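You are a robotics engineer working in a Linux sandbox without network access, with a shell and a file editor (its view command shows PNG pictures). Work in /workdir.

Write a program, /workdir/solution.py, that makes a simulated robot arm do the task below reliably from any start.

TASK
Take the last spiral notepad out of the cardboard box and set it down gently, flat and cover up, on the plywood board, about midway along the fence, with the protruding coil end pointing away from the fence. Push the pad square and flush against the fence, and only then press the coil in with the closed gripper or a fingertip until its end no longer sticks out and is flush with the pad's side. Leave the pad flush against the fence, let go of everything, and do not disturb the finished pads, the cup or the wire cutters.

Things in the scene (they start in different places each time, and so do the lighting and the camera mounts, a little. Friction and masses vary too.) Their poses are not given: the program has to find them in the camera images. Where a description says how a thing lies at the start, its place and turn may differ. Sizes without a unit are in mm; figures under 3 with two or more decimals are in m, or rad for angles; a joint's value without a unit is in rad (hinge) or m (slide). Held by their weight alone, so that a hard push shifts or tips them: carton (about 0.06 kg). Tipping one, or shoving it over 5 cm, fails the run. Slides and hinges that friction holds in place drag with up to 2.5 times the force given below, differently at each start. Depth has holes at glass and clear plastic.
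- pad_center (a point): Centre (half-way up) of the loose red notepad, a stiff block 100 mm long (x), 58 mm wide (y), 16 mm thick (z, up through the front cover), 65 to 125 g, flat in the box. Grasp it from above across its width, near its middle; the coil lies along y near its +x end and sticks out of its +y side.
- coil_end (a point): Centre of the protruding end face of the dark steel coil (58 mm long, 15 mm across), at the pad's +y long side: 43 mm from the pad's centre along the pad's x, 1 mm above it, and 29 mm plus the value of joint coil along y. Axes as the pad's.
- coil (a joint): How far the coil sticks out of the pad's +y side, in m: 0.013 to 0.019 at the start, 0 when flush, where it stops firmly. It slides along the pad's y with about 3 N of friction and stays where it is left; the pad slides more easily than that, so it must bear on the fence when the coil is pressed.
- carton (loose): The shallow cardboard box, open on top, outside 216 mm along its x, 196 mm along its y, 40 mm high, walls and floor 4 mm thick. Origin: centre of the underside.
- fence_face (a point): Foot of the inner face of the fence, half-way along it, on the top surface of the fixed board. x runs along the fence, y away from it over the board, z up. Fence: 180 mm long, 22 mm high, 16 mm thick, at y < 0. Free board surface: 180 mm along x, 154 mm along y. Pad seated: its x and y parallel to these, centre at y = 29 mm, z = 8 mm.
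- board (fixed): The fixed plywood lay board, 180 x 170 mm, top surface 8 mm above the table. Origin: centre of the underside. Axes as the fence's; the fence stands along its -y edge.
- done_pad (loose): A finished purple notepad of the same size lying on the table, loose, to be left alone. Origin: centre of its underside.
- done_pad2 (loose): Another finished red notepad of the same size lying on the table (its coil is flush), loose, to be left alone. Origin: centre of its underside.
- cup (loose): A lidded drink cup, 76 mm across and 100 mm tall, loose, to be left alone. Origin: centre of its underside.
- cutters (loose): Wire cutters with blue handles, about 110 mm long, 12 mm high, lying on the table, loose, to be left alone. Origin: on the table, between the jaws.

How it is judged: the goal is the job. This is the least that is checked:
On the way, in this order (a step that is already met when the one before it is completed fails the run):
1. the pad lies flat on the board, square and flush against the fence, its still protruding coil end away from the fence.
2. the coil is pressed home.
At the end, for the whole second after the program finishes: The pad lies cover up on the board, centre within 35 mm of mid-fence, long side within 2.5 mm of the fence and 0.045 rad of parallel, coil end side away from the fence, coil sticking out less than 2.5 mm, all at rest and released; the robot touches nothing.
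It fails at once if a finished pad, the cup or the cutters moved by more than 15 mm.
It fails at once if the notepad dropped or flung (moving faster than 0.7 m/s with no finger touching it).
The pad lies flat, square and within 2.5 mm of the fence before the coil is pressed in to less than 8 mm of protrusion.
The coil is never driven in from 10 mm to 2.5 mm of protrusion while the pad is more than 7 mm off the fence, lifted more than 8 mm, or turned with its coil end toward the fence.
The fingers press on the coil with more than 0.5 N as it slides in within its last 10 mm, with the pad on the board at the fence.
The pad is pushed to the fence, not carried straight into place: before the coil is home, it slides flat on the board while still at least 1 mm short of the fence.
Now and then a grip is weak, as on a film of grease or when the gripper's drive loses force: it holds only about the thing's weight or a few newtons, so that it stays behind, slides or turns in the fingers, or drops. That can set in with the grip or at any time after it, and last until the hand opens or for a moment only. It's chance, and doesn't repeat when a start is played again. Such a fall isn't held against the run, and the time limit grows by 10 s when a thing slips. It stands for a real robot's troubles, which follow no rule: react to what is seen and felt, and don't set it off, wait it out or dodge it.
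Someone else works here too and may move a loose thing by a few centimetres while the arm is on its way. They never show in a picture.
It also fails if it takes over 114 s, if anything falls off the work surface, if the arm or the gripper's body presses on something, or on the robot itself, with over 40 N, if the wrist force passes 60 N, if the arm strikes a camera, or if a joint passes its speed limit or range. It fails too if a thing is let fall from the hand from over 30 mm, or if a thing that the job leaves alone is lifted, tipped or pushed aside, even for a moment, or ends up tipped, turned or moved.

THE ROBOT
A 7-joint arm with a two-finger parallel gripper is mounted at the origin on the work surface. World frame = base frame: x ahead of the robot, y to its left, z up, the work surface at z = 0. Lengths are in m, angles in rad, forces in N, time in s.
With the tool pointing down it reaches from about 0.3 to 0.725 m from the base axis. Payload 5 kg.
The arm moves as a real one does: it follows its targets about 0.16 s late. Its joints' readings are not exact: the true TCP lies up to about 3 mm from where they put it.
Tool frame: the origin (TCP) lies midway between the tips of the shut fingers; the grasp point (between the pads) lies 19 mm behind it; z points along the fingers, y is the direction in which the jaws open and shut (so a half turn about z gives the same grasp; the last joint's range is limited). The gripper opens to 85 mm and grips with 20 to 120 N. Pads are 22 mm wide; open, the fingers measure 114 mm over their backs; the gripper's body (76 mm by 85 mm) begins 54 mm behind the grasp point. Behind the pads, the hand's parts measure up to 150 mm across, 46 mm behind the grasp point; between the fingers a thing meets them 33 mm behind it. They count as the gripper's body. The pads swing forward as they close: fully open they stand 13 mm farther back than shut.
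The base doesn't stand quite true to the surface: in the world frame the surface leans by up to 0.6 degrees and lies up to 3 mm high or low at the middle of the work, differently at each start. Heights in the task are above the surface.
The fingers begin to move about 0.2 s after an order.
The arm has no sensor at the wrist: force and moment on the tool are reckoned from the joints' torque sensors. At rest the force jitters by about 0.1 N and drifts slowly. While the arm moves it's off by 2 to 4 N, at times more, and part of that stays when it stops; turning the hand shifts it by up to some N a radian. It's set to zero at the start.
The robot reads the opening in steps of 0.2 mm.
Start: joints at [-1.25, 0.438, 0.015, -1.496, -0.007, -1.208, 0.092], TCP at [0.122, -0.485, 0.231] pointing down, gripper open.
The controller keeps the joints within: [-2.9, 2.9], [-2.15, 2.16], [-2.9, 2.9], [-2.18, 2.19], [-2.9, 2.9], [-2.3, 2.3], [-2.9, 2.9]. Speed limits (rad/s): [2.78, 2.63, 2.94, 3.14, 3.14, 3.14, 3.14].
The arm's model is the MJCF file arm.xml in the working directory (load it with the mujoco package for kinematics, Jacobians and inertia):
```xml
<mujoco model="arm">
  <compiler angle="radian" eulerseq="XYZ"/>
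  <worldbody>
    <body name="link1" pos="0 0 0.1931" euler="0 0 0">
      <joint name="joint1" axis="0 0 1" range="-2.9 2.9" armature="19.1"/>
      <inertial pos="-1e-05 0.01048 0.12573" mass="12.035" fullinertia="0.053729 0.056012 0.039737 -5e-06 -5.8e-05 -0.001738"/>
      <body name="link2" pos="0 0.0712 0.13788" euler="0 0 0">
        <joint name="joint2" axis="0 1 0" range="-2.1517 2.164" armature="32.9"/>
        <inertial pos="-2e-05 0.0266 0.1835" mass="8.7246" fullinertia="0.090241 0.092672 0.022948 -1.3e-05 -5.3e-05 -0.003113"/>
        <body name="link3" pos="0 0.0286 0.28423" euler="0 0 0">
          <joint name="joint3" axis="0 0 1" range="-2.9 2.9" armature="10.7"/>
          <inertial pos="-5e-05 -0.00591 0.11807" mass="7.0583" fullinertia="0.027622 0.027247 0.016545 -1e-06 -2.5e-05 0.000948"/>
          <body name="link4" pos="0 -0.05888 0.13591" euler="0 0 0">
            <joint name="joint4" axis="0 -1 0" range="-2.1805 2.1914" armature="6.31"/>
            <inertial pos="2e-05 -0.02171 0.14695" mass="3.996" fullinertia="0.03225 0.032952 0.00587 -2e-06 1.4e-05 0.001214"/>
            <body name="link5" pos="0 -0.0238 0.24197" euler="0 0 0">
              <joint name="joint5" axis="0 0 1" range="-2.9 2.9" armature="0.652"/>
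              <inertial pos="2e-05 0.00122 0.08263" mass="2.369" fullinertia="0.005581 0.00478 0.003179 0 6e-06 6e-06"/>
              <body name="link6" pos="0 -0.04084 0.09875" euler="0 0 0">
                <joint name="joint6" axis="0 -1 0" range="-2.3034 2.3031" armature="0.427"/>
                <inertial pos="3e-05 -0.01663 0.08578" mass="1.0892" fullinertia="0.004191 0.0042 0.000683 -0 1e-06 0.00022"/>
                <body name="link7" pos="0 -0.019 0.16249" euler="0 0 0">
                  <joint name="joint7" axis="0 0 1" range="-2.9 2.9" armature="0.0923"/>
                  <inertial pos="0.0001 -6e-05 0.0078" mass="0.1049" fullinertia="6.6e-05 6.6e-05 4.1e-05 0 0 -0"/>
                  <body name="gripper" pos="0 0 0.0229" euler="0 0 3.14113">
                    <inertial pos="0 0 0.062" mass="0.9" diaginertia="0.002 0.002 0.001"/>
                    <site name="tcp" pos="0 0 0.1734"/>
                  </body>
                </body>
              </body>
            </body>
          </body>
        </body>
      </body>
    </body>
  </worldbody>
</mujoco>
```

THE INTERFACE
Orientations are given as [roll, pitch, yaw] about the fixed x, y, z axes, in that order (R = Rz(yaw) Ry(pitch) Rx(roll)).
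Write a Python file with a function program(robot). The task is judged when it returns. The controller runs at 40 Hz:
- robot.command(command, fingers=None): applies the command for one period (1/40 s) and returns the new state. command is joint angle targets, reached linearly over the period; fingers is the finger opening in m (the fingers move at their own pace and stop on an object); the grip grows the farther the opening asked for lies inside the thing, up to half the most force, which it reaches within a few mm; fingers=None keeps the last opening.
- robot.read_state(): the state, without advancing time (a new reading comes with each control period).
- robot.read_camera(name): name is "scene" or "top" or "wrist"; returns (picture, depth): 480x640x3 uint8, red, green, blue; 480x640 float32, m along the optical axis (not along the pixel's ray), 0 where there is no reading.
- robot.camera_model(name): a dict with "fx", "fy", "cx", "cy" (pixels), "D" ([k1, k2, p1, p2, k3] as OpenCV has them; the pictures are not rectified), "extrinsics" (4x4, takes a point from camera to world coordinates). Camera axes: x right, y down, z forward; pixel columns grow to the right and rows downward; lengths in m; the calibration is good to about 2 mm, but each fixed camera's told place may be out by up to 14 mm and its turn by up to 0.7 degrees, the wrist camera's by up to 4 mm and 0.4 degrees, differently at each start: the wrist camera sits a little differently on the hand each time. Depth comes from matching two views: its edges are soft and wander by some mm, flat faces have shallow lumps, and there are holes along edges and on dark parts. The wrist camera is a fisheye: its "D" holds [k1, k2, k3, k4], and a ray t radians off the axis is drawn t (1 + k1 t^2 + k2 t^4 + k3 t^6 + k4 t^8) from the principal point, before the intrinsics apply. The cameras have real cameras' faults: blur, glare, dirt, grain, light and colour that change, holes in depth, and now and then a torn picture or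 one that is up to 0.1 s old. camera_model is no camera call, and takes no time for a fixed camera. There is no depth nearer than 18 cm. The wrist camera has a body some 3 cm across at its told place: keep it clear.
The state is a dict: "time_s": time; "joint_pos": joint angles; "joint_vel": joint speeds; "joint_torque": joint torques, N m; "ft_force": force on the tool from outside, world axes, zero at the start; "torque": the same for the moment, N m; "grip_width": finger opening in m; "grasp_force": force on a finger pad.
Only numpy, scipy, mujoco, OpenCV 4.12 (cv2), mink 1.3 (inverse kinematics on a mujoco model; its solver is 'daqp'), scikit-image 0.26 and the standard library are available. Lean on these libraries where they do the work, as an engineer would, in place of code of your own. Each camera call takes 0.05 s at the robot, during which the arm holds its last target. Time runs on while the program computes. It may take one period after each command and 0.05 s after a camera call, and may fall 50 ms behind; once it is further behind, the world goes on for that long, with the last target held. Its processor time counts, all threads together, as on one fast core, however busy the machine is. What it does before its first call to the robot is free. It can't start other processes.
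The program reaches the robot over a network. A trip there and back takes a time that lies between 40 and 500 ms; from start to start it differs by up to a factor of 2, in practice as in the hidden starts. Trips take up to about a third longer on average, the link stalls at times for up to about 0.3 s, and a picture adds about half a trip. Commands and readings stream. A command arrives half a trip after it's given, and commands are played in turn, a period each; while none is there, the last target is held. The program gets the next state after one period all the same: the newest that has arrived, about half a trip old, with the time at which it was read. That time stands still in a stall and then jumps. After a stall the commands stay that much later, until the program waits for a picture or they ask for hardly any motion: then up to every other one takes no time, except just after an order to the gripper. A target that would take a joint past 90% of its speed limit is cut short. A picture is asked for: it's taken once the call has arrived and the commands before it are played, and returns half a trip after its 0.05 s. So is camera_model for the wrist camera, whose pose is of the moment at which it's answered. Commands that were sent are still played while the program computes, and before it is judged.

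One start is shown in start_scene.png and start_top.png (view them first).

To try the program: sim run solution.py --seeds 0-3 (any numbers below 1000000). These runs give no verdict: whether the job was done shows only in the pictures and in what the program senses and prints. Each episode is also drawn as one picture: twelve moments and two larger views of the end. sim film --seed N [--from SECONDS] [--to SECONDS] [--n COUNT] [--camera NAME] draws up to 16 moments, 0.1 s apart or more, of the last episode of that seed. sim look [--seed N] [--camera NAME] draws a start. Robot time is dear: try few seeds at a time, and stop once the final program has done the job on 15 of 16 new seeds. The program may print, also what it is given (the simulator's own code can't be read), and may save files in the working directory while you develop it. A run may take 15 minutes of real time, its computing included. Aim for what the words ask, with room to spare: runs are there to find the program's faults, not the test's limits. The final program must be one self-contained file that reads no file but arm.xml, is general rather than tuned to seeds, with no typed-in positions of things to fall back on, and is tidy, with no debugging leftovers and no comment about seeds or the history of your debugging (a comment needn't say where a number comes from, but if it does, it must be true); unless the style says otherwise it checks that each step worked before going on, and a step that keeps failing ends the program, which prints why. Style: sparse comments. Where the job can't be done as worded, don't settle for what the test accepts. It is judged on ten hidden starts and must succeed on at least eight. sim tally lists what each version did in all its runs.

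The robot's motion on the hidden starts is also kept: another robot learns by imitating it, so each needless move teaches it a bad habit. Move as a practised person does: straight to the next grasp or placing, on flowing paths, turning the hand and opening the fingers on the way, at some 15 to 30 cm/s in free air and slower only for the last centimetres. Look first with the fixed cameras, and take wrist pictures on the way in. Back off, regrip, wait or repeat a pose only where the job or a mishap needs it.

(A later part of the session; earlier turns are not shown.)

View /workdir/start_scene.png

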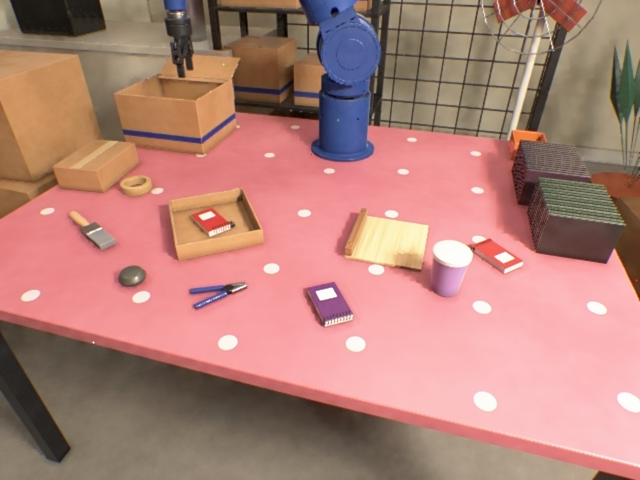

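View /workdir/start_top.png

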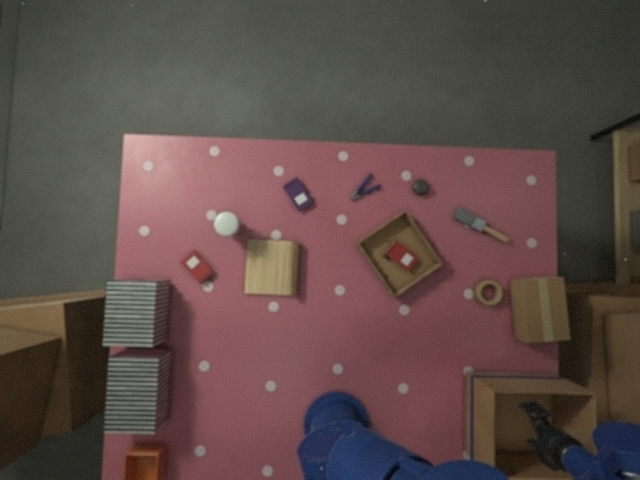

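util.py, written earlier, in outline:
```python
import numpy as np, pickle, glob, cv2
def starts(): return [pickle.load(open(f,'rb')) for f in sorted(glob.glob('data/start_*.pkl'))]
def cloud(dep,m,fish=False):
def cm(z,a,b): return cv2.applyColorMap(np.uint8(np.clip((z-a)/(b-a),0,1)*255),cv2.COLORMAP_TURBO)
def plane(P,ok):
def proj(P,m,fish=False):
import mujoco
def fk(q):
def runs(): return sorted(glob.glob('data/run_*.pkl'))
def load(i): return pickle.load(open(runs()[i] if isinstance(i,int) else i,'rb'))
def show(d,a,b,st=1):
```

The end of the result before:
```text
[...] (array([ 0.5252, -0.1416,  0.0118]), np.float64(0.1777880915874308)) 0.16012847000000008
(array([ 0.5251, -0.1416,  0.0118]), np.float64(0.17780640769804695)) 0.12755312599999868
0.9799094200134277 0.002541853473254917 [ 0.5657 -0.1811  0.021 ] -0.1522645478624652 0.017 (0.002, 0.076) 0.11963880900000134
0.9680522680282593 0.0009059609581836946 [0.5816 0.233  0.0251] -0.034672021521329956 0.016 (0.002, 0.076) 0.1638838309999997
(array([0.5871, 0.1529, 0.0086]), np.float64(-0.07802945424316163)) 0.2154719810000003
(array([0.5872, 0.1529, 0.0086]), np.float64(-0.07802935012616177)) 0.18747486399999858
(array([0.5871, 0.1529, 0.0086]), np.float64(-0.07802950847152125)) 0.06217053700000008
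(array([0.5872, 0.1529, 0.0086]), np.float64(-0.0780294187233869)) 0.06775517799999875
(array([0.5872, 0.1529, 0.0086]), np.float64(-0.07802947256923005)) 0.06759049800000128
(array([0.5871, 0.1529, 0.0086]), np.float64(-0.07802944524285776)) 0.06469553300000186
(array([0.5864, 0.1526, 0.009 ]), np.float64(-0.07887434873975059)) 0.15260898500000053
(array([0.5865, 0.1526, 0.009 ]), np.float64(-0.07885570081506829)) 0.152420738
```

```bash
cd /workdir; cat solution.py rec.py > dev.py; sim run dev.py --seeds 0-2
```

```text
seed 0: stopped at 10.57 s: the force at the wrist passed 60 N (10.57 s, 0.29 s of it while the program computed)
  peaks (forces smoothed over 0.04 s; joint_speed as a share of its limit): {'wrist_N': 60.14, 'joint_speed': 0.46}
  printed:
      5.0 s  cover [0.4653 0.187  0.0256] -0.750 moved [-0.0087  0.      0.0056] coil 0.0125 flip 0.0
      9.0 s  fence [ 0.5249 -0.1419  0.0092] 0.191 True 0.002 0.076 32.11264908313751 0.057072
      9.0 s  held 0.89 [-0.6412 -0.9035  0.    ] [-0.      0.      0.0021]
      9.0 s  held 1.00 [-2.1852 -1.2109 -2.5662] [0.0178 0.0028 0.0016]
    data/run_1799216155757493731.pkl
seed 1: ran (18.55 s, 0.33 s of it while the program computed)
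  peaks (forces smoothed over 0.04 s; joint_speed as a share of its limit): {'wrist_N': 36.26, 'joint_speed': 0.21}
  printed:
      4.2 s  cover [ 0.5668 -0.1817  0.0219] -0.152 moved [ 0.0088 -0.0177  0.0019] coil 0.0170 flip 0.0
      8.8 s  fence [0.5862 0.1522 0.007 ] -0.079 True 0.002 0.076 32.5978946685791 0.057072
      8.8 s  held 0.89 [-1.3569  2.8869  0.    ] [-0.     -0.     -0.0007]
      8.8 s  held 0.97 [-3.1304  2.9154 -3.0425] [-0.052   0.0203  0.0082]
     12.7 s  contact 0.0874
     17.0 s  end [-1.2593 29.8325 17.8959] -0.033 coil 0.0173 [-0.8047  1.0564  1.9554]
    data/run_1799216164729800522.pkl
seed 2: ran (21.66 s, 0.42 s of it while the program computed)
  peaks (forces smoothed over 0.04 s; joint_speed as a share of its limit): {'wrist_N': 52.19, 'joint_speed': 0.29}
  printed:
      5.1 s  cover [0.5112 0.1438 0.02  ] 2.770 moved [-0.0138 -0.0012  0.    ] coil 0.0150 flip 3.1
     10.4 s  fence [ 0.4286 -0.3372  0.0018] -0.377 True 0.002 0.076 34.05409097671509 0.057072
     10.4 s  held 0.80 [1.5713 0.3099 0.    ] [ 0.      0.     -0.0082]
     10.4 s  held 0.72 [ 2.3045  0.6102 -2.8024] [-0.0118  0.0053 -0.0064]
     15.8 s  contact 0.0703
     20.1 s  end [ 0.0878 28.9546 18.7842] 0.011 coil -0.0020 [-1.0072  0.882   2.9933]
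    data/run_1799216169714020623.pkl
seed 0 drawn, picture: /workdir/pics/film_17_0.png
seed 1 drawn, picture: /workdir/pics/film_17_1.png
seed 2 drawn, picture: /workdir/pics/film_17_2.png
3 run
```

```bash
cd /workdir; python -c "
from util import *
d=load(2);n=len(d['log']);show(d,125,200,3);print();show(d,n-40,n,2)
print();d=load(4);show(d,330,720,5)"
```

View /workdir/pics/film_17_2.png

```text
125 4.04 [457.4 155.4  98.7] [420.4  50.3 149.4] [-4.4  0.4 -0.7] None 85.4 0.0
128 4.10 [464.9 169.6  92.6] [420.5  64.2 143. ] [-3.6 -0.3 -0.3] None 85.4 0.0
131 4.18 [470.2 179.8  88.1] [420.8  82.8 133.2] [-5.5  0.1 -1.5] None 85.4 0.0
134 4.26 [473.  185.1  85.8] [426.5 100.  125.7] [-3.7 -0.8 -1.5] None 85.4 0.0
137 4.33 [473.9 186.8  85.1] [434.9 117.1 118.7] [-5.1  0.1 -1. ] None 85.4 0.0
140 4.41 [474. 187.  85.] [443.7 133.8 111.4] [-5.   0.7 -1.4] None 85.4 0.0
143 4.48 [474. 187.  85.] [452.4 150.1 104. ] [-5.2  1.3  0.4] None 85.4 0.0
146 4.53 [474. 187.  85.] [458.  160.3  99.4] [-4.4  0.5 -0.6] None 85.4 0.0
149 5.11 [474.  187.   84.9] [474.5 186.3  86.4] [-5.5 -0.1 -0.8] 0.076 85.4 0.0
152 5.20 [473.6 186.9  83.2] [474.4 186.3  85.7] [-5.9 -0.6 -0.6] 0.076 85.4 0.0
155 5.28 [472.6 186.7  78.2] [474.2 186.3  85.3] [-5.5 -0.6 -0.3] 0.076 85.4 0.0
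158 5.33 [471.  186.5  70.3] [474.2 186.3  85.1] [-5.3 -0.4 -0.7] 0.076 85.4 0.0
161 5.42 [469.3 186.1  61.5] [474.1 186.6  85. ] [-5.2 -0.7 -0.4] 0.076 85.4 0.0
164 5.50 [467.8 185.9  52.6] [474.  186.9  85.1] [-5.1 -0.6 -0.8] 0.076 85.4 0.0
167 5.58 [467.  185.7  43.7] [473.9 187.1  84.9] [-4.8 -0.5 -0.8] None 80.9 0.0
170 5.65 [466.8 185.7  34.8] [473.4 187.   83.8] [-6.2 -0.7 -0.1] None 76.1 0.0
173 5.71 [466.8 185.7  26.2] [474.7 187.8  81.6] [-3.2 -0.6 -0. ] None 75.9 0.0
176 5.80 [466.8 185.7  19.3] [473.8 187.8  73. ] [-5.4  0.8 -0.6] None 75.9 0.0
179 5.87 [466.8 185.7  14.5] [470.6 186.6  64.4] [-4.3  0.1  0.4] None 75.9 0.0
182 5.95 [466.8 185.7  11.3] [467.7 185.7  53.6] [-4.9 -0.3 -1. ] None 75.9 0.0
185 6.03 [466.8 185.7   9.6] [466.7 185.6  44.5] [-6.2  0.8 -0.8] None 75.9 0.0
188 6.08 [466.8 185.7   9.1] [466.7 185.6  37.7] [-5.6  1.  -2. ] None 75.9 0.0
191 6.17 [466.8 185.7   9.1] [466.6 185.6  27.5] [-4.8  0.1 -0.2] 0.0565 75.9 0.0
194 6.24 [466.8 185.7   9.1] [466.3 185.4  21. ] [-5.8 -0.3 -1.8] 0.0565 75.9 0.0
197 6.33 [466.8 185.7   9.1] [466.  185.3  15. ] [-5.5  0.7 -0.5] 0.0565 75.9 0.0

300 9.43 [517.6 -84.5  44.7] [522.  -72.9  72.2] [-10.6  -5.9  -0.8] None 57.1 32.1
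302 9.45 [517.  -86.1  39.1] [521.9 -73.   72.2] [-10.5  -5.8  -0.9] None 57.1 32.1
304 9.53 [516.6 -87.   33.3] [521.7 -73.2  71.7] [-9.7 -6.1 -1. ] None 57.1 32.1
306 9.58 [516.5 -87.4  27.6] [521.3 -73.6  71. ] [-10.9  -5.8  -0.2] None 57.1 32.1
308 9.63 [516.5 -87.5  22.5] [521.3 -74.6  69.4] [-11.8  -5.5  -1. ] None 57.1 32.1
310 9.68 [516.5 -87.5  18.6] [523.2 -76.2  66.7] [-9.5 -6.8 -1. ] None 57.1 32.1
312 9.73 [516.5 -87.5  16.1] [522.9 -78.   62.8] [-9.2 -6.1 -1.3] None 57.1 32.1
314 9.78 [516.5 -87.5  14.6] [521.5 -79.4  59. ] [-10.6  -6.8  -1.1] None 57.1 32.1
316 9.83 [516.5 -87.5  13.5] [519.6 -81.5  53.3] [-9.5 -5.4 -0.7] None 57.1 32.1
318 9.89 [516.5 -87.5  12.5] [518.3 -83.6  47.3] [-11.5  -7.1  -0. ] None 57.1 32.1
320 9.92 [516.5 -87.5  11.5] [517.9 -84.5  44.7] [-10.1  -6.5   0.7] None 57.1 32.1
322 9.98 [516.5 -87.5  10.5] [517.  -86.4  37.3] [-10.4  -7.1  -1.6] None 57.1 32.1
324 10.03 [516.5 -87.5   9.7] [516.7 -87.1  32.6] [-11.5  -5.4  -2.4] None 57.1 32.1
326 10.07 [516.5 -87.5   9.1] [516.3 -87.6  27.1] [-10.1  -5.3  -1.8] None 57.1 32.1
328 10.13 [516.5 -87.5   8.8] [515.7 -87.7  21.5] [-8.7 -5.4 -1.5] None 57.1 32.1
330 10.18 [516.5 -87.5   8.7] [515.4 -87.6  18.3] [-9.7 -6.9 -2.5] None 57.1 32.1
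332 10.23 [516.5 -87.5   8.7] [515.2 -87.6  15.2] [-10.2  -7.   -2.2] None 57.1 32.1
334 10.28 [516.5 -87.5   8.7] [515.4 -87.7  13.7] [-9.9 -7.1 -1.8] 0.07 57.1 32.1
336 10.32 [516.5 -87.5   8.7] [515.8 -87.7  13. ] [-10.3  -6.3  -0.8] 0.07 57.1 32.1
338 10.38 [516.5 -87.5   8.7] [516.3 -87.7  12.4] [-10.8  -6.2   1.1] 0.07 57.1 32.3

330 10.52 [ 462.3 -271.1   72. ] [ 463.6 -269.7   73.1] [-4.  -0.9 -1.5] None 57.1 34.1
335 10.65 [ 461.9 -271.7   70.4] [ 462.8 -270.3   72.3] [-3.2 -0.9 -1.3] None 57.1 34.1
340 10.74 [ 459.2 -275.3   61.1] [ 462.6 -270.6   72.1] [-2.9 -0.5 -1.5] None 57.1 34.1
345 10.88 [ 455.4 -280.5   47.7] [ 462.6 -270.7   72. ] [-3.2 -1.1 -1.5] None 57.1 34.1
350 11.03 [ 452.  -285.1   34. ] [ 462.5 -270.8   71.9] [-2.8 -1.4 -1.1] None 57.1 34.1
355 11.13 [ 450.7 -286.8   19.7] [ 462.1 -270.6   70.6] [-2.7 -0.4 -0.5] None 57.1 34.1
360 11.28 [ 450.7 -286.8    9.6] [ 462.4 -274.8   62.6] [-2.7  0.5  1.5] None 57.1 34.1
365 11.39 [ 450.7 -286.8    6. ] [ 457.6 -279.7   49.5] [-4.1 -0.4 -0.7] None 57.1 34.1
370 11.53 [ 450.7 -286.8    3.5] [ 451.9 -284.5   34.8] [-3.7 -0.8 -2.2] None 57.1 34.1
375 11.65 [ 450.7 -286.8    1.7] [ 450.6 -287.3   22.2] [-3.3 -1.9 -1.1] None 57.1 34.1
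380 11.78 [ 450.7 -286.8    1.3] [ 449.7 -287.1   11.2] [-2.4 -0.5 -0.6] None 57.1 34.1
385 11.89 [ 450.7 -286.8    1.3] [ 449.7 -287.     6.5] [-3.4 -0.5 -1.1] 0.07 57.1 34.1
390 12.03 [ 450.7 -286.8    1.3] [ 450.7 -287.2    4.9] [-6.1 -0.  16.7] 0.07 57.1 35.9
395 12.12 [ 450.7 -286.8    1.3] [ 450.8 -287.3    4.5] [-10.3   2.3  39.2] 0.07 57.1 38.6
400 12.26 [ 450.6 -286.8    2.2] [ 450.9 -287.4    4.2] [-9.1  7.  53.5] None 57.1 40.5
405 12.40 [ 450.  -286.6   10.7] [ 451.5 -287.8    3.7] [-2.1 -1.6  1.5] None 63.0 0.0
410 12.52 [ 449.6 -285.    23.4] [ 451.  -287.8    2.5] [-3.  -1.1 -0.8] None 70.0 0.0
415 12.64 [ 451.9 -278.4   28.7] [ 450.6 -287.7    2. ] [-4.  -1.5 -0.3] 0 70.0 0.0
420 12.78 [ 455.5 -269.2   30. ] [ 450.6 -287.7    2. ] [-3.5 -1.3 -0.2] 0 70.0 0.0
425 12.89 [ 459.2 -260.    31.3] [ 448.7 -288.2    3.7] [-3.4 -1.1 -1.9] 0 70.0 0.0
430 13.03 [ 462.8 -250.8   32.5] [ 447.2 -287.9   16.9] [-3.1 -0.5 -0.8] 0 70.0 0.0
435 13.15 [ 465.8 -243.2   31.7] [ 450.8 -284.6   28.5] [-4.3 -1.6  0.8] 0 67.6 0.0
440 13.27 [ 466.7 -241.    24.4] [ 454.3 -275.    31.1] [-4.2 -0.7  0.4] None 50.8 0.0
445 13.39 [ 466.7 -241.1   14.5] [ 457.5 -263.7   30.7] [-4.4 -1.5 -0.2] None 31.8 0.0
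450 13.51 [ 465.9 -243.     7.9] [ 461.  -254.2   31.3] [-4.6 -0.6  0. ] None 14.3 0.0
455 13.64 [ 463.8 -248.2    6.8] [ 464.7 -244.6   31.8] [-1.6  0.3 -0.1] None 0.0 0.0
460 13.77 [ 461.5 -254.     6.8] [ 466.6 -240.7   30.5] [-2.4 -0.6 -0.7] None 0.0 0.0
465 13.89 [ 459.2 -259.8    6.8] [ 468.5 -240.6   21.9] [-3.4 -0.7  0.5] None 0.0 0.0
470 14.03 [ 456.9 -265.6    6.8] [ 466.  -240.3   10. ] [-4.5 -0.8 -0.3] None 0.0 0.0
475 14.15 [ 455.3 -269.9    6.8] [ 462.9 -244.2    5.8] [-2.2 -0.2  0.1] None 0.0 0.0
480 14.28 [ 454.9 -270.7    6.8] [ 459.4 -251.     5.7] [-3.8 -0.7 -1.6] None -0.0 0.1
485 14.40 [ 454.9 -270.8    6.8] [ 457.1 -257.9    6.2] [-3.5 -0.   0.7] None -0.0 0.1
490 14.51 [ 454.8 -271.1    6.8] [ 457.5 -263.9    7.2] [-3.1 -0.5 -0.5] None -0.0 0.1
495 14.63 [ 454.7 -271.3    6.8] [ 456.5 -269.1    7.2] [-2.5  0.2  0.4] None -0.0 0.2
500 14.78 [ 454.6 -271.5    6.8] [ 455.5 -271.4    6.5] [-3.4  0.6 -0.6] None -0.0 0.3
505 14.89 [ 454.5 -271.8    6.8] [ 455.7 -271.5    6.5] [-3.6  0.2 -1. ] None -0.0 0.1
510 15.02 [ 454.4 -272.     6.8] [ 455.6 -271.2    6.6] [-4.2 -0.2 -0.8] None 0.0 0.0
515 15.15 [ 454.3 -272.2    6.8] [ 455.4 -270.9    6.7] [-4.5  0.4 -0.4] None 0.0 0.0
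520 15.28 [ 454.2 -272.5    6.8] [ 455.  -271.3    6.7] [-3.8  0.1 -0.8] None -0.0 0.2
525 15.40 [ 454.1 -272.7    6.8] [ 454.7 -271.7    6.7] [-3.3  0.6 -0.1] None -0.0 0.2
530 15.53 [ 454.  -272.9    6.8] [ 454.7 -271.8    6.8] [-2.7  2.3 -0.1] None -0.0 0.9
535 15.64 [ 454.  -273.2    6.8] [ 454.6 -271.8    6.8] [-2.4  3.3 -0. ] None -0.0 1.5
540 15.77 [ 453.9 -273.4    6.8] [ 454.6 -271.9    6.8] [-1.4  5.5 -0. ] None -0.0 2.6
545 15.88 [ 453.8 -273.5    6.8] [ 454.6 -272.     6.9] [-0.5  7.6 -0.2] None -0.0 3.7
550 16.02 [ 455.  -270.7    6.8] [ 454.5 -272.     6.9] [-0.1  9.1  0.5] None -0.0 4.6
555 16.15 [ 461.4 -261.6    6.8] [ 454.5 -272.1    6.9] [ 0.8 10.7  0.4] None -0.0 5.5
560 16.26 [ 473.8 -255.2    6.8] [ 454.4 -272.1    6.9] [ 1.8 12.   0.2] None -0.0 6.3
565 16.39 [ 487.7 -256.2    6.8] [ 454.5 -272.1    7. ] [ 2.  12.3  0.5] None -0.0 6.5
570 16.52 [ 498.9 -261.2    6.8] [ 454.7 -271.8    7. ] [-3.1  1.5 -0.5] None -0.0 1.1
575 16.64 [ 501.2 -265.2    6.8] [ 459.6 -266.2    6.9] [-4.1 -2.  -0.7] None 0.0 0.0
580 16.77 [ 499.8 -268.7    6.8] [ 473.7 -256.8    7.2] [-4.3 -0.1 -0.5] None 0.0 0.0
585 16.79 [ 498.5 -272.1    6.8] [ 475.7 -256.2    7.2] [-3.5 -0.7 -0.9] None 0.0 0.0
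590 17.02 [ 497.1 -275.6    6.8] [ 500.  -257.2    6.3] [-2.8 -0.  -2. ] None 0.0 0.0
595 17.15 [ 495.7 -279.1    6.8] [ 502.1 -261.3    5.5] [-4.4 -0.3 -1.1] None 0.0 0.0
600 17.26 [ 494.4 -282.5    6.8] [ 500.4 -264.1    5.7] [-3.8 -0.7 -0.8] None 0.0 0.0
605 17.40 [ 493.5 -284.6    6.8] [ 499.5 -268.2    6.4] [-3.9 -0.3 -0.9] None 0.0 0.0
610 17.52 [ 493.1 -285.6    6.8] [ 498.6 -271.5    6.9] [-1.6  2.6 -1.4] None -0.0 1.9
615 17.64 [ 492.8 -286.5    6.8] [ 497.5 -275.     7.3] [-2.3  3.  -1.1] None -0.0 1.9
620 17.76 [ 492.6 -287.     6.8] [ 496.5 -278.4    7.6] [-2.3  3.5  0.2] None -0.0 1.9
625 17.90 [ 492.6 -287.     6.8] [ 494.8 -282.1    7. ] [-2.6  3.3 -0.6] None -0.0 1.9
630 18.02 [ 492.6 -287.     6.8] [ 493.6 -284.6    6.6] [-1.   2.3 -0.2] None -0.0 1.9
635 18.14 [ 492.6 -287.     6.8] [ 493.3 -285.6    6.6] [-2.   3.1  0.4] None -0.0 1.9
640 18.27 [ 492.6 -287.     6.8] [ 492.8 -286.1    6.8] [-0.9  3.8  0.9] None -0.0 1.9
645 18.40 [ 492.6 -287.     6.8] [ 492.8 -286.3    6.8] [0.2 7.6 0.8] None -0.0 3.8
650 18.52 [ 492.6 -287.     6.8] [ 492.8 -286.3    6.9] [-0.2  7.4  0.9] None -0.0 3.7
655 18.64 [ 493.  -285.8    7.1] [ 492.8 -286.3    6.9] [-0.1  7.4  0.8] None -0.0 3.7
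660 18.75 [ 494.3 -281.7   10.3] [ 492.8 -286.4    6.9] [-0.1  7.1  0.8] None -0.0 3.7
665 18.88 [ 493.  -278.7   26. ] [ 492.8 -286.4    6.9] [-0.1  7.4  0.8] None -0.0 3.7
670 18.97 [ 489.5 -277.2   50.3] [ 492.8 -286.3    6.9] [-0.1  7.5  0.8] None -0.0 3.7
675 19.14 [ 486.3 -275.9   71.6] [ 492.8 -286.3    6.9] [-0.2  7.3  0.9] None -0.0 3.7
680 19.27 [ 485.3 -275.5   78.6] [ 491.8 -285.8    7.1] [-1.9  2.4 -0.1] None -0.0 1.4
685 19.40 [ 485.3 -275.5   78.8] [ 492.5 -284.2   10. ] [-3.1 -1.5 -0.8] None 0.0 0.0
```

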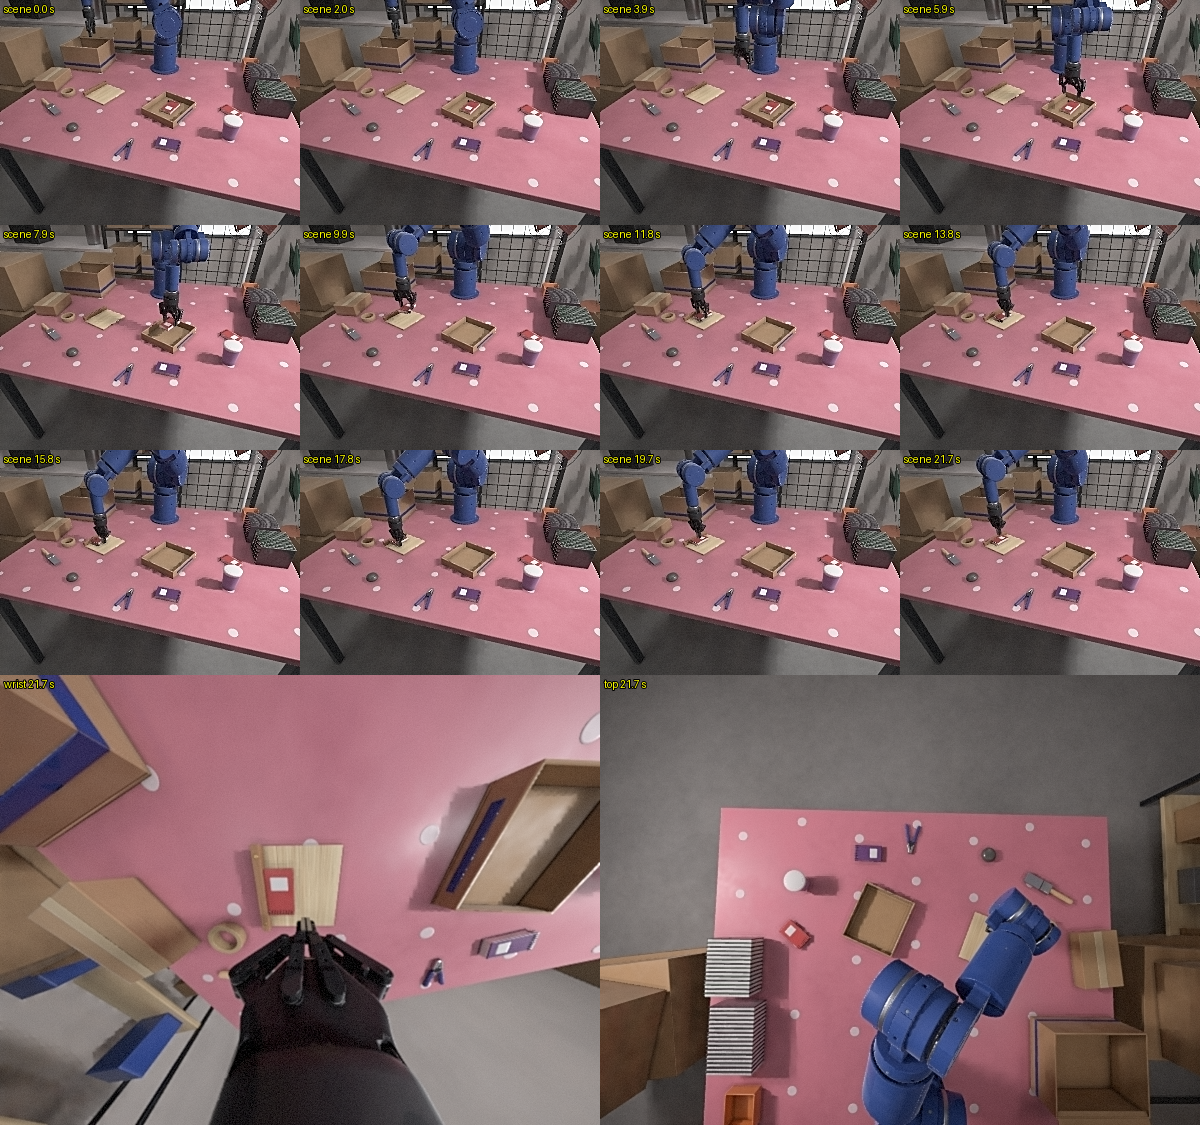

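```bash
cd /workdir; cat > t4.py <<'E'
from util import *
from scipy.optimize import least_squares
from scipy.signal import lfilter
for k in (2,3,4):
  d=load(k);L=d['log'];cuts=[p[4] for p in d['pics']]+[len(L)]
  print([(p[0],p[3]['time_s'],p[4],(fk(p[3]['joint_pos'])[:3,3]*1e3).round(1), p[3]['joint_vel'].round(3)) for p in d['pics']])
  for a,b in zip(cuts[:2],cuts[1:3]):
    Q=np.array([l[0] for l in L[a:b]]);M=np.array([l[2]['joint_pos'] for l in L[a:b]]);t=np.array([l[2]['time_s'] for l in L[a:b]])
    tc=np.arange(len(t))*.025;off=np.median(t-tc);tt=np.arange(0,tc[-1],.005)
    for j in (0,1,3,5,6):
      def f(v):
        u=np.interp(tt,tc,Q[:,j]-Q[0,j])
        for tau in v[1:]:
            al=np.exp(-.005/tau);u=lfilter([1-al],[1,-al],u)
        return np.interp(t-off-v[0],tt,u)+Q[0,j]-M[:,j]
      r=least_squares(f,[.4,.05,.03],bounds=([0,.002,.002],[1,.5,.5]));print(k,a,j,r.x,np.abs(r.fun).max().round(4))
d=load(2);show(d,268,300,1)
d=load(3);show(d,285,320,1)
E
python t4.py
```

```text
[('top', 0.6833, 0, array([ 121.6, -484.6,  230.8]), array([-0.001, -0.   ,  0.   , -0.   ,  0.   ,  0.001, -0.001])), ('wrist', 5.05, 147, array([474.5, 186.3,  86.7]), array([-0.   ,  0.014, -0.   ,  0.013,  0.002, -0.007,  0.002])), ('wrist', 8.9583, 284, array([523.2, -70.5,  74.7]), array([ 0.   ,  0.035, -0.001,  0.011, -0.   , -0.007, -0.018]))]
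2 0 0 [0.4334 0.0374 0.0101] 0.0011
2 0 1 [0.4966 0.002  0.002 ] 0.0084
2 0 3 [0.4083 0.0376 0.0376] 0.0067
2 0 5 [0.3788 0.1061 0.002 ] 0.0037
2 0 6 [0.3787 0.0969 0.002 ] 0.0015
2 147 0 [0.4773 0.0072 0.0072] 0.0014
2 147 1 [0.482 0.002 0.002] 0.0122
2 147 3 [0.3899 0.0529 0.0529] 0.0072
2 147 5 [0.4257 0.0566 0.002 ] 0.0066
2 147 6 [0.3533 0.0939 0.0291] 0.0033
[('top', 0.7, 0, array([ 121.6, -484.6,  230.8]), array([ 0.   ,  0.   ,  0.   ,  0.   ,  0.001,  0.   , -0.   ])), ('wrist', 4.1833, 111, array([ 558. , -164.5,   87.1]), array([-0.001,  0.009, -0.   ,  0.009,  0.003,  0.003, -0.003])), ('wrist', 8.7833, 273, array([582.4, 237.9,  73.4]), array([ 0.   ,  0.009,  0.   ,  0.015, -0.   , -0.004,  0.004])), ('wrist', 17.025, 579, array([625. , 244.6,  86.4]), array([ 0.001,  0.   , -0.001, -0.   , -0.   , -0.003,  0.001]))]
3 0 0 [0.434  0.0713 0.002 ] 0.0032
3 0 1 [0.5378 0.002  0.002 ] 0.0074
3 0 3 [0.4751 0.0494 0.002 ] 0.0069
3 0 5 [0.415  0.1053 0.002 ] 0.0032
3 0 6 [0.4287 0.0878 0.002 ] 0.0014
3 111 0 [0.5018 0.0021 0.0021] 0.0057
3 111 1 [0.5184 0.002  0.002 ] 0.0127
3 111 3 [0.3761 0.0777 0.0777] 0.0059
3 111 5 [0.3934 0.0629 0.0631] 0.0093
3 111 6 [0.4062 0.0993 0.002 ] 0.0032
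[('top', 0.8417, 0, array([ 121.6, -484.6,  230.8]), array([ 0.   , -0.001,  0.   ,  0.001,  0.   ,  0.   , -0.001])), ('wrist', 5.1417, 143, array([525.5, 144.6,  86.7]), array([ 0.   ,  0.017,  0.   ,  0.011,  0.002, -0.006,  0.   ])), ('wrist', 10.4167, 330, array([ 464.2, -269.2,   74.2]), array([-0.009,  0.028, -0.001,  0.011,  0.003, -0.006,  0.015])), ('wrist', 20.1, 689, array([ 485.7, -275.7,   79.3]), array([ 0.001,  0.001, -0.   , -0.001, -0.004, -0.004,  0.004]))]
4 0 0 [0.4183 0.0976 0.0092] 0.0068
4 0 1 [0.5495 0.002  0.002 ] 0.011
4 0 3 [0.4791 0.0544 0.002 ] 0.0102
4 0 5 [0.4129 0.1217 0.002 ] 0.0068
4 0 6 [0.3925 0.1293 0.002 ] 0.0024
4 143 0 [0.5481 0.002  0.002 ] 0.0023
4 143 1 [0.5569 0.002  0.002 ] 0.0109
4 143 3 [0.46   0.0639 0.0198] 0.0059
4 143 5 [0.4637 0.074  0.002 ] 0.0091
4 143 6 [0.4312 0.0951 0.002 ] 0.0028
268 8.10 [518.5 -57.1  72. ] [495.6  70.4  75.3] [-7.6 -1.6 -1.9] None 57.1 32.1
269 8.12 [519.5 -61.9  72. ] [496.1  63.6  75.3] [-9.3 -1.5 -1.5] None 57.1 32.1
270 8.14 [520.3 -65.8  72. ] [496.6  59.   75.4] [-9.2 -1.7 -1.6] None 57.1 32.1
271 8.17 [520.9 -68.7  72. ] [497.5  52.3  75.7] [-9.9 -2.7 -1.9] None 57.1 32.1
272 8.20 [521.4 -70.7  72. ] [499.3  43.5  76.3] [-9.5 -2.7 -0.6] None 57.1 32.1
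273 8.22 [521.6 -72.   72. ] [500.4  39.1  76.7] [-9.9 -2.1 -1.7] None 57.1 32.1
274 8.23 [521.8 -72.7  72. ] [501.6  34.7  77. ] [-9.6 -4.3 -1. ] None 57.1 32.1
275 8.26 [521.8 -72.9  72. ] [503.3  28.2  77.5] [-8.6 -2.4 -1.7] None 57.1 32.1
276 8.28 [521.8 -73.   72. ] [505.1  21.6  77.9] [-9.3 -2.6 -1.1] None 57.1 32.1
277 8.32 [521.8 -73.   72. ] [508.   10.6  78.3] [-9.4 -5.2 -0.2] None 57.1 32.1
278 8.35 [521.8 -73.   72. ] [509.6   4.   78.4] [-9.2 -4.1 -2.4] None 57.1 32.1
279 8.38 [521.8 -73.   72. ] [511.1  -2.6  78.5] [-10.8  -3.8  -1.9] None 57.1 32.1
280 8.40 [521.8 -73.   72. ] [512.5  -9.3  78.4] [-10.4  -3.2  -1.6] None 57.1 32.1
281 8.42 [521.8 -73.   72. ] [513.5 -13.7  78.4] [-10.5  -4.6  -1.3] None 57.1 32.1
282 8.44 [521.8 -73.   72. ] [514.8 -20.3  78.3] [-10.   -4.   -1.6] None 57.1 32.1
283 8.47 [521.8 -73.   72. ] [516.6 -28.9  78.2] [-9.3 -5.1 -1.7] None 57.1 32.1
284 9.03 [521.8 -73.   72. ] [522.7 -70.7  73.5] [-11.1  -6.8  -1.4] None 57.1 32.1
285 9.06 [521.8 -73.   72. ] [522.6 -70.9  73.3] [-11.7  -6.4  -1.7] None 57.1 32.1
286 9.08 [521.8 -73.1  71.9] [522.4 -71.1  73. ] [-11.7  -6.7  -1.4] None 57.1 32.1
287 9.11 [521.8 -73.2  71.6] [522.3 -71.4  72.8] [-11.3  -6.7  -1.9] None 57.1 32.1
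288 9.12 [521.7 -73.4  71.2] [522.2 -71.5  72.6] [-11.2  -6.2  -1.3] None 57.1 32.1
289 9.15 [521.6 -73.7  70.4] [522.1 -71.7  72.5] [-10.9  -6.   -1.5] None 57.1 32.1
290 9.18 [521.4 -74.2  69.2] [522.1 -71.9  72.4] [-10.8  -5.9  -0.9] None 57.1 32.1
291 9.19 [521.1 -74.9  67.6] [522.  -72.1  72.3] [-10.8  -6.6  -0.8] None 57.1 32.1
292 9.22 [520.8 -75.7  65.7] [522.  -72.3  72.3] [-10.9  -6.4  -0.9] None 57.1 32.1
293 9.24 [520.5 -76.7  63.5] [521.9 -72.4  72.2] [-11.   -6.1  -0.8] None 57.1 32.1
294 9.28 [520.1 -77.8  61. ] [522.  -72.7  72.2] [-10.8  -6.1  -0.2] None 57.1 32.1
295 9.31 [519.6 -78.9  58.4] [521.9 -72.7  72.2] [-10.7  -6.3  -0.5] None 57.1 32.1
296 9.33 [519.2 -80.1  55.7] [522.  -72.8  72.2] [-10.5  -5.8  -0.5] None 57.1 32.1
297 9.35 [518.8 -81.3  52.9] [521.9 -72.8  72.2] [-10.2  -5.9  -0.6] None 57.1 32.1
298 9.38 [518.3 -82.4  50.2] [522.  -72.9  72.2] [-10.2  -5.7  -0.7] None 57.1 32.1
299 9.41 [517.9 -83.5  47.5] [522.  -72.9  72.2] [-10.5  -5.7  -0.8] None 57.1 32.1
285 9.17 [585.9 227.2  58.9] [582.4 237.9  72.2] [ 1.9  6.7 -0.9] None 57.1 32.6
286 9.19 [586.5 225.3  56.8] [582.4 237.9  72.2] [ 2.   7.  -0.8] None 57.1 32.6
287 9.20 [587.2 223.3  54.6] [582.3 237.9  72.2] [ 2.   7.  -0.9] None 57.1 32.6
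288 9.22 [587.8 221.3  52.4] [582.4 237.9  72.2] [ 2.1  7.1 -0.8] None 57.1 32.6
289 9.27 [588.5 219.4  50.2] [582.4 237.9  72.2] [ 2.1  7.2 -0.8] None 57.1 32.6
290 9.29 [589.1 217.4  48.1] [582.4 237.9  72.2] [ 1.8  7.4 -0.8] None 57.1 32.6
291 9.31 [589.7 215.5  45.9] [582.4 237.9  72.2] [ 2.   7.2 -0.9] None 57.1 32.6
292 9.33 [590.3 213.7  43.6] [582.4 237.9  72.2] [ 2.   7.2 -0.7] None 57.1 32.6
293 9.36 [590.9 212.   41.3] [582.4 237.9  72.1] [ 1.9  7.  -0.7] None 57.1 32.6
294 9.39 [591.3 210.5  39. ] [582.3 237.9  72. ] [ 1.9  7.1 -0.8] None 57.1 32.6
295 9.42 [591.7 209.3  36.5] [582.2 237.9  71.8] [ 2.   7.1 -0.9] None 57.1 32.6
296 9.43 [592.  208.4  33.9] [582.2 237.8  71.7] [ 1.8  6.8 -1.2] None 57.1 32.6
297 9.44 [592.3 207.7  31.1] [582.1 237.8  71.5] [ 2.2  6.6 -0.7] None 57.1 32.6
298 9.49 [592.4 207.3  28.4] [581.9 237.2  70.5] [ 2.8  7.4 -0.9] None 57.1 32.6
299 9.52 [592.5 207.1  25.6] [582.3 236.7  69.7] [ 1.3  7.9 -0.1] None 57.1 32.6
300 9.54 [592.5 207.   22.9] [583.4 236.1  68.7] [ 1.7  8.8 -0.3] None 57.1 32.6
301 9.57 [592.5 206.9  20.5] [584.8 235.2  67.4] [ 2.9  7.8 -0.4] None 57.1 32.6
302 9.59 [592.5 206.9  18.3] [586.  233.9  65.7] [ 2.8  9.  -0.1] None 57.1 32.6
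303 9.60 [592.5 206.9  16.5] [586.2 233.3  65.1] [ 3.1  8.6 -0.2] None 57.1 32.6
304 9.61 [592.5 206.9  15.1] [586.5 232.7  64.4] [2.5 8.1 0.5] None 57.1 32.6
305 9.63 [592.5 206.9  13.9] [587.1 230.6  62.2] [ 1.6  7.5 -0.4] None 57.1 32.6
306 9.69 [592.5 206.9  13.1] [587.9 224.9  56.3] [ 3.1  8.5 -0.5] None 57.1 32.6
307 9.71 [592.5 206.9  12.4] [588.1 223.1  54.5] [ 2.2  8.4 -1.1] None 57.1 32.6
308 9.74 [592.5 206.9  11.8] [588.5 219.8  51. ] [ 1.8  6.9 -0.5] None 57.1 32.6
309 9.77 [592.5 206.9  11.3] [589.  217.3  48.5] [ 0.6  6.7 -0.5] None 57.1 32.6
310 9.78 [592.5 206.9  10.8] [589.3 215.8  46.9] [ 1.   6.1 -1.6] None 57.1 32.6
311 9.81 [592.5 206.9  10.3] [589.9 213.7  44.4] [ 1.6  6.8 -0.9] None 57.1 32.6
312 9.84 [592.5 206.9   9.8] [590.7 211.3  41.2] [ 2.4  6.9 -1.7] None 57.1 32.6
313 9.87 [592.5 206.9   9.3] [591.3 209.8  38.9] [ 2.1  6.4 -2.3] None 57.1 32.6
314 9.88 [592.5 206.9   8.8] [591.6 208.8  37.3] [ 1.9  6.9 -1.8] None 57.1 32.6
315 9.91 [592.5 206.9   8.3] [592.  207.7  35. ] [ 1.2  6.8 -1.1] None 57.1 32.6
316 9.93 [592.5 206.9   7.9] [592.3 206.9  32.7] [ 2.2  6.5 -1.2] None 57.1 32.6
317 9.96 [592.5 206.9   7.5] [592.6 206.4  30.4] [ 2.8  5.5 -2.3] None 57.1 32.6
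318 9.97 [592.5 206.9   7.2] [592.8 206.2  28.9] [ 2.   6.4 -1.9] None 57.1 32.6
319 10.00 [592.5 206.9   6.9] [592.9 205.9  26.6] [ 2.9  6.9 -1.6] None 57.1 32.6
```

```bash
cd /workdir; python -c "
from util import *
d=load(3);show(d,165,215,3);print();show(d,320,490,3)"; sim film --seed 1 --from 10.2 --to 13.4 --n 12 --camera wrist
```

```text
165 5.55 [ 568.8 -182.     5.4] [ 571.6 -182.7   14.4] [ 3.1  6.9 -0.3] 0.0565 75.9 0.0
168 5.62 [ 568.8 -182.     5.4] [ 570.6 -182.5   10.5] [ 1.1  6.6 -0.1] 0.0565 75.9 0.0
171 5.70 [ 568.8 -182.     5.4] [ 569.5 -182.2    7.4] [1.8 6.5 0.3] 0.0565 75.9 0.0
174 5.77 [ 568.8 -182.     5.4] [ 569.3 -182.2    6.4] [2.  6.3 0.7] 0.0565 75.9 0.0
177 5.87 [ 568.8 -182.     5.6] [ 569.5 -182.3    6.2] [2.4 6.1 0.6] None 75.4 0.0
180 5.93 [ 568.8 -182.     7.2] [ 569.5 -182.2    6.1] [2.  6.3 0.7] None 66.7 0.0
183 6.00 [ 568.8 -182.    12.4] [ 569.4 -182.2    6.1] [ 0.5  8.8 19.6] None 57.6 12.2
186 6.08 [ 568.8 -182.    20.5] [ 569.4 -182.3    6.2] [-1.7  9.5 26.8] None 57.2 32.4
189 6.16 [ 568.8 -182.    29.4] [ 569.5 -182.3    6.2] [-1.7  9.5 27. ] None 57.2 32.4
192 6.23 [ 568.8 -181.8   38.5] [ 569.5 -182.3    6.2] [-1.8  9.6 26.8] None 57.2 32.4
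195 6.32 [ 568.9 -178.5   47.8] [ 569.5 -182.3    6.2] [-2.   9.4 26.8] None 57.2 32.4
198 6.38 [ 569.2 -168.7   57.5] [ 569.4 -182.3    6.2] [-2.   9.6 26.9] None 57.2 32.4
201 6.46 [ 569.7 -152.6   66.1] [ 569.4 -182.2    6.4] [ 3.5  5.8 -1.3] None 57.1 31.7
204 6.54 [ 570.3 -133.8   70.8] [ 566.7 -181.6    9.6] [ 3.4  7.5 -2.6] None 57.1 32.6
207 6.62 [ 571.  -113.9   72. ] [ 564.2 -180.9   16.9] [ 2.5  6.9 -2. ] None 57.1 32.6
210 6.68 [571.6 -93.6  72. ] [ 564.1 -180.9   26.5] [ 1.5  6.8 -2.2] None 57.1 32.6
213 6.75 [572.2 -73.4  72. ] [ 565.9 -181.2   37.6] [ 2.3  5.5 -1.7] None 57.1 32.6

320 10.03 [592.5 206.9   6.7] [592.8 205.8  23.5] [ 3.1  6.8 -0.8] None 57.1 32.6
323 10.11 [592.5 206.9   6.5] [592.4 205.6  17.4] [ 2.   6.9 -0.8] None 57.1 32.6
326 10.19 [592.5 206.9   6.5] [592.  205.5  12.9] [ 4.   7.4 -1.2] 0.07 57.1 32.6
329 10.27 [592.5 206.9   6.5] [592.3 205.6  11. ] [ 2.8  6.5 -1.9] 0.07 57.1 32.6
332 10.33 [592.5 206.9   6.5] [592.8 205.8  10.1] [ 2.5  7.  -1.5] 0.07 57.1 32.6
335 10.41 [592.5 206.9   6.5] [593.  205.9   9.8] [-3.5  6.5 33.4] 0.07 57.1 36.2
338 10.48 [592.5 206.9   6.5] [593.2 205.9   9.8] [-4.2  5.4 34.8] 0.07 57.1 36.3
341 10.57 [592.5 206.9   6.5] [593.6 206.1   9.8] [-4.7  4.6 33.9] None 57.1 36.3
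344 10.63 [592.4 206.9   7.4] [593.7 206.1   9.8] [-4.5  4.5 33.7] None 57.1 36.3
347 10.72 [592.2 206.9  11.3] [594.1 206.4   9.4] [ 2.3  6.8 -0.5] None 60.7 0.0
350 10.78 [591.6 207.   18.5] [593.9 206.7   8.3] [3.6 7.  1.1] None 69.2 0.0
353 10.87 [591.1 207.7  26.5] [593.  206.9   6.9] [3.6 7.6 0.3] None 70.0 0.0
356 10.93 [590.9 210.4  31.7] [592.7 206.9   6.4] [ 3.4  7.2 -0.4] 0 70.0 0.0
359 11.01 [591.2 215.3  33.9] [592.6 206.8   6.3] [ 3.5  7.4 -0.1] 0 70.0 0.0
362 11.08 [591.6 221.2  34.7] [592.6 206.8   6.3] [3.4 7.6 0.1] 0 70.0 0.0
365 11.16 [592.1 227.1  35.5] [592.6 206.8   6.3] [ 3.5  7.6 -0.6] 0 70.0 0.0
368 11.24 [592.6 233.1  36.2] [590.9 206.1   9.2] [ 2.   6.3 -1.9] 0 70.0 0.0
371 11.30 [593.  239.   36.9] [589.8 205.6  14.5] [ 3.1  6.6 -1.3] 0 70.0 0.0
374 11.38 [593.5 244.9  37.7] [589.2 206.2  23.5] [3.4 7.5 0.9] 0 70.0 0.0
377 11.45 [593.9 250.4  37.8] [589.2 209.   29.4] [2.6 5.8 0.6] 0 70.0 0.0
380 11.54 [594.2 254.   35.9] [591.5 216.9  34.9] [ 1.9  7.8 -0.7] 0 58.2 0.0
383 11.59 [594.3 255.3  31.4] [593.  222.   37.7] [2.3 7.1 0.4] None 50.8 0.0
386 11.68 [594.3 255.4  25.6] [594.5 230.8  40.9] [ 1.9  6.2 -0.3] None 36.9 0.0
389 11.73 [594.3 255.4  19.7] [594.5 235.1  41.1] [ 3.2  7.3 -1.1] None 29.2 0.0
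392 11.83 [594.3 254.6  14.9] [593.9 242.5  39.5] [2.2 5.4 0.8] None 14.3 0.0
395 11.91 [594.1 252.3  12.5] [593.8 247.7  38.2] [ 3.   7.2 -0.6] None 3.0 0.0
398 11.98 [593.8 248.9  12. ] [594.3 252.1  36.5] [2.4 6.8 0.4] None 0.0 0.0
401 12.06 [593.5 245.2  12. ] [593.7 254.5  33.4] [2.6 7.  1.5] None 0.0 0.0
404 12.12 [593.2 241.5  12. ] [591.9 254.3  29.3] [1.8 6.8 0. ] None 0.0 0.0
407 12.20 [592.9 237.7  12. ] [592.9 254.9  24.2] [ 2.4  7.5 -0.1] None 0.0 0.0
410 12.28 [592.6 234.   12. ] [594.6 255.8  19. ] [2.  7.4 1.1] None 0.0 0.0
413 12.36 [592.4 230.3  12. ] [594.7 255.8  15.3] [2.6 6.7 0.2] None 0.0 0.0
416 12.44 [592.1 226.8  12. ] [592.6 254.   12.1] [1.4 7.  1.4] None 0.0 0.0
419 12.49 [591.9 224.5  12. ] [591.4 251.4  10.2] [2.2 8.1 0.5] None 0.0 0.0
422 12.57 [591.8 223.6  12. ] [590.3 246.7   7.8] [ 0.9 12.7 15.9] None -0.0 8.5
425 12.66 [591.8 223.5  12. ] [590.7 244.2   8.1] [2.1 7.7 1.3] None 0.0 0.0
428 12.73 [591.8 223.5  12. ] [589.9 239.6   7.8] [ 1.5 18.4 11.6] None -0.0 6.0
431 12.81 [591.8 223.6  12. ] [589.6 235.1   8. ] [ 2.1  8.  -0.9] None -0.0 0.1
434 12.87 [592.  225.3  12. ] [589.5 231.6   8.5] [ 2.4  8.4 -0.5] None -0.0 0.1
437 12.95 [592.4 230.4  12. ] [590.3 227.4   9.6] [ 2.4  7.2 -0.2] None -0.0 0.1
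440 13.03 [593.1 238.4  12. ] [591.  225.1  10.9] [2.6 6.3 0.6] None -0.0 0.1
443 13.12 [594.8 246.9  12. ] [591.5 224.5  11.6] [ 2.5  7.  -0.2] None -0.0 0.1
446 13.18 [598.7 254.2  12. ] [591.6 224.4  11.7] [ 2.   6.9 -0.1] None -0.0 0.1
449 13.27 [604.9 259.9  12. ] [591.6 224.3  11.7] [2.1 7.4 0.2] None -0.0 0.1
452 13.33 [612.6 263.3  12. ] [591.7 224.3  11.7] [2.1 7.4 0.3] None -0.0 0.1
455 13.42 [621.  264.1  12. ] [592.8 225.9  12.6] [1.5 6.  0. ] None 0.0 0.0
458 13.49 [629.  263.4  12. ] [595.7 232.6  15.6] [2.1 6.5 1. ] None 0.0 0.0
461 13.57 [634.1 262.   12. ] [598.1 242.1  17.3] [ 2.3  6.2 -0.1] None 0.0 0.0
464 13.64 [635.7 260.   12. ] [600.8 251.5  16.9] [ 2.2  7.  -0.2] None 0.0 0.0
467 13.71 [635.7 257.8  12. ] [604.2 257.9  16. ] [ 1.9  8.5 -0.2] None 0.0 0.0
470 13.76 [635.5 255.6  12. ] [608.  261.5  15.6] [ 2.4  8.2 -1. ] None 0.0 0.0
473 13.83 [635.3 253.3  12. ] [615.1 265.3  15.3] [ 2.   7.5 -0.3] None 0.0 0.0
476 13.93 [635.1 251.1  12. ] [624.7 269.3  14.9] [ 2.1  7.7 -0.9] None 0.0 0.0
479 14.01 [635.  248.9  12. ] [630.8 269.5  14.1] [3.4 7.3 0.4] None 0.0 0.0
482 14.08 [634.8 246.6  12. ] [633.8 267.3  12.9] [2.8 7.9 0.8] None 0.0 0.0
485 14.16 [634.6 244.4  12. ] [634.5 263.4  12.1] [1.9 7.6 0. ] None 0.0 0.0
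488 14.22 [634.4 242.1  12. ] [635.6 260.5  12.2] [3.5 7.9 0.2] None 0.0 0.0
picture: /workdir/pics/part_0_1.png
```

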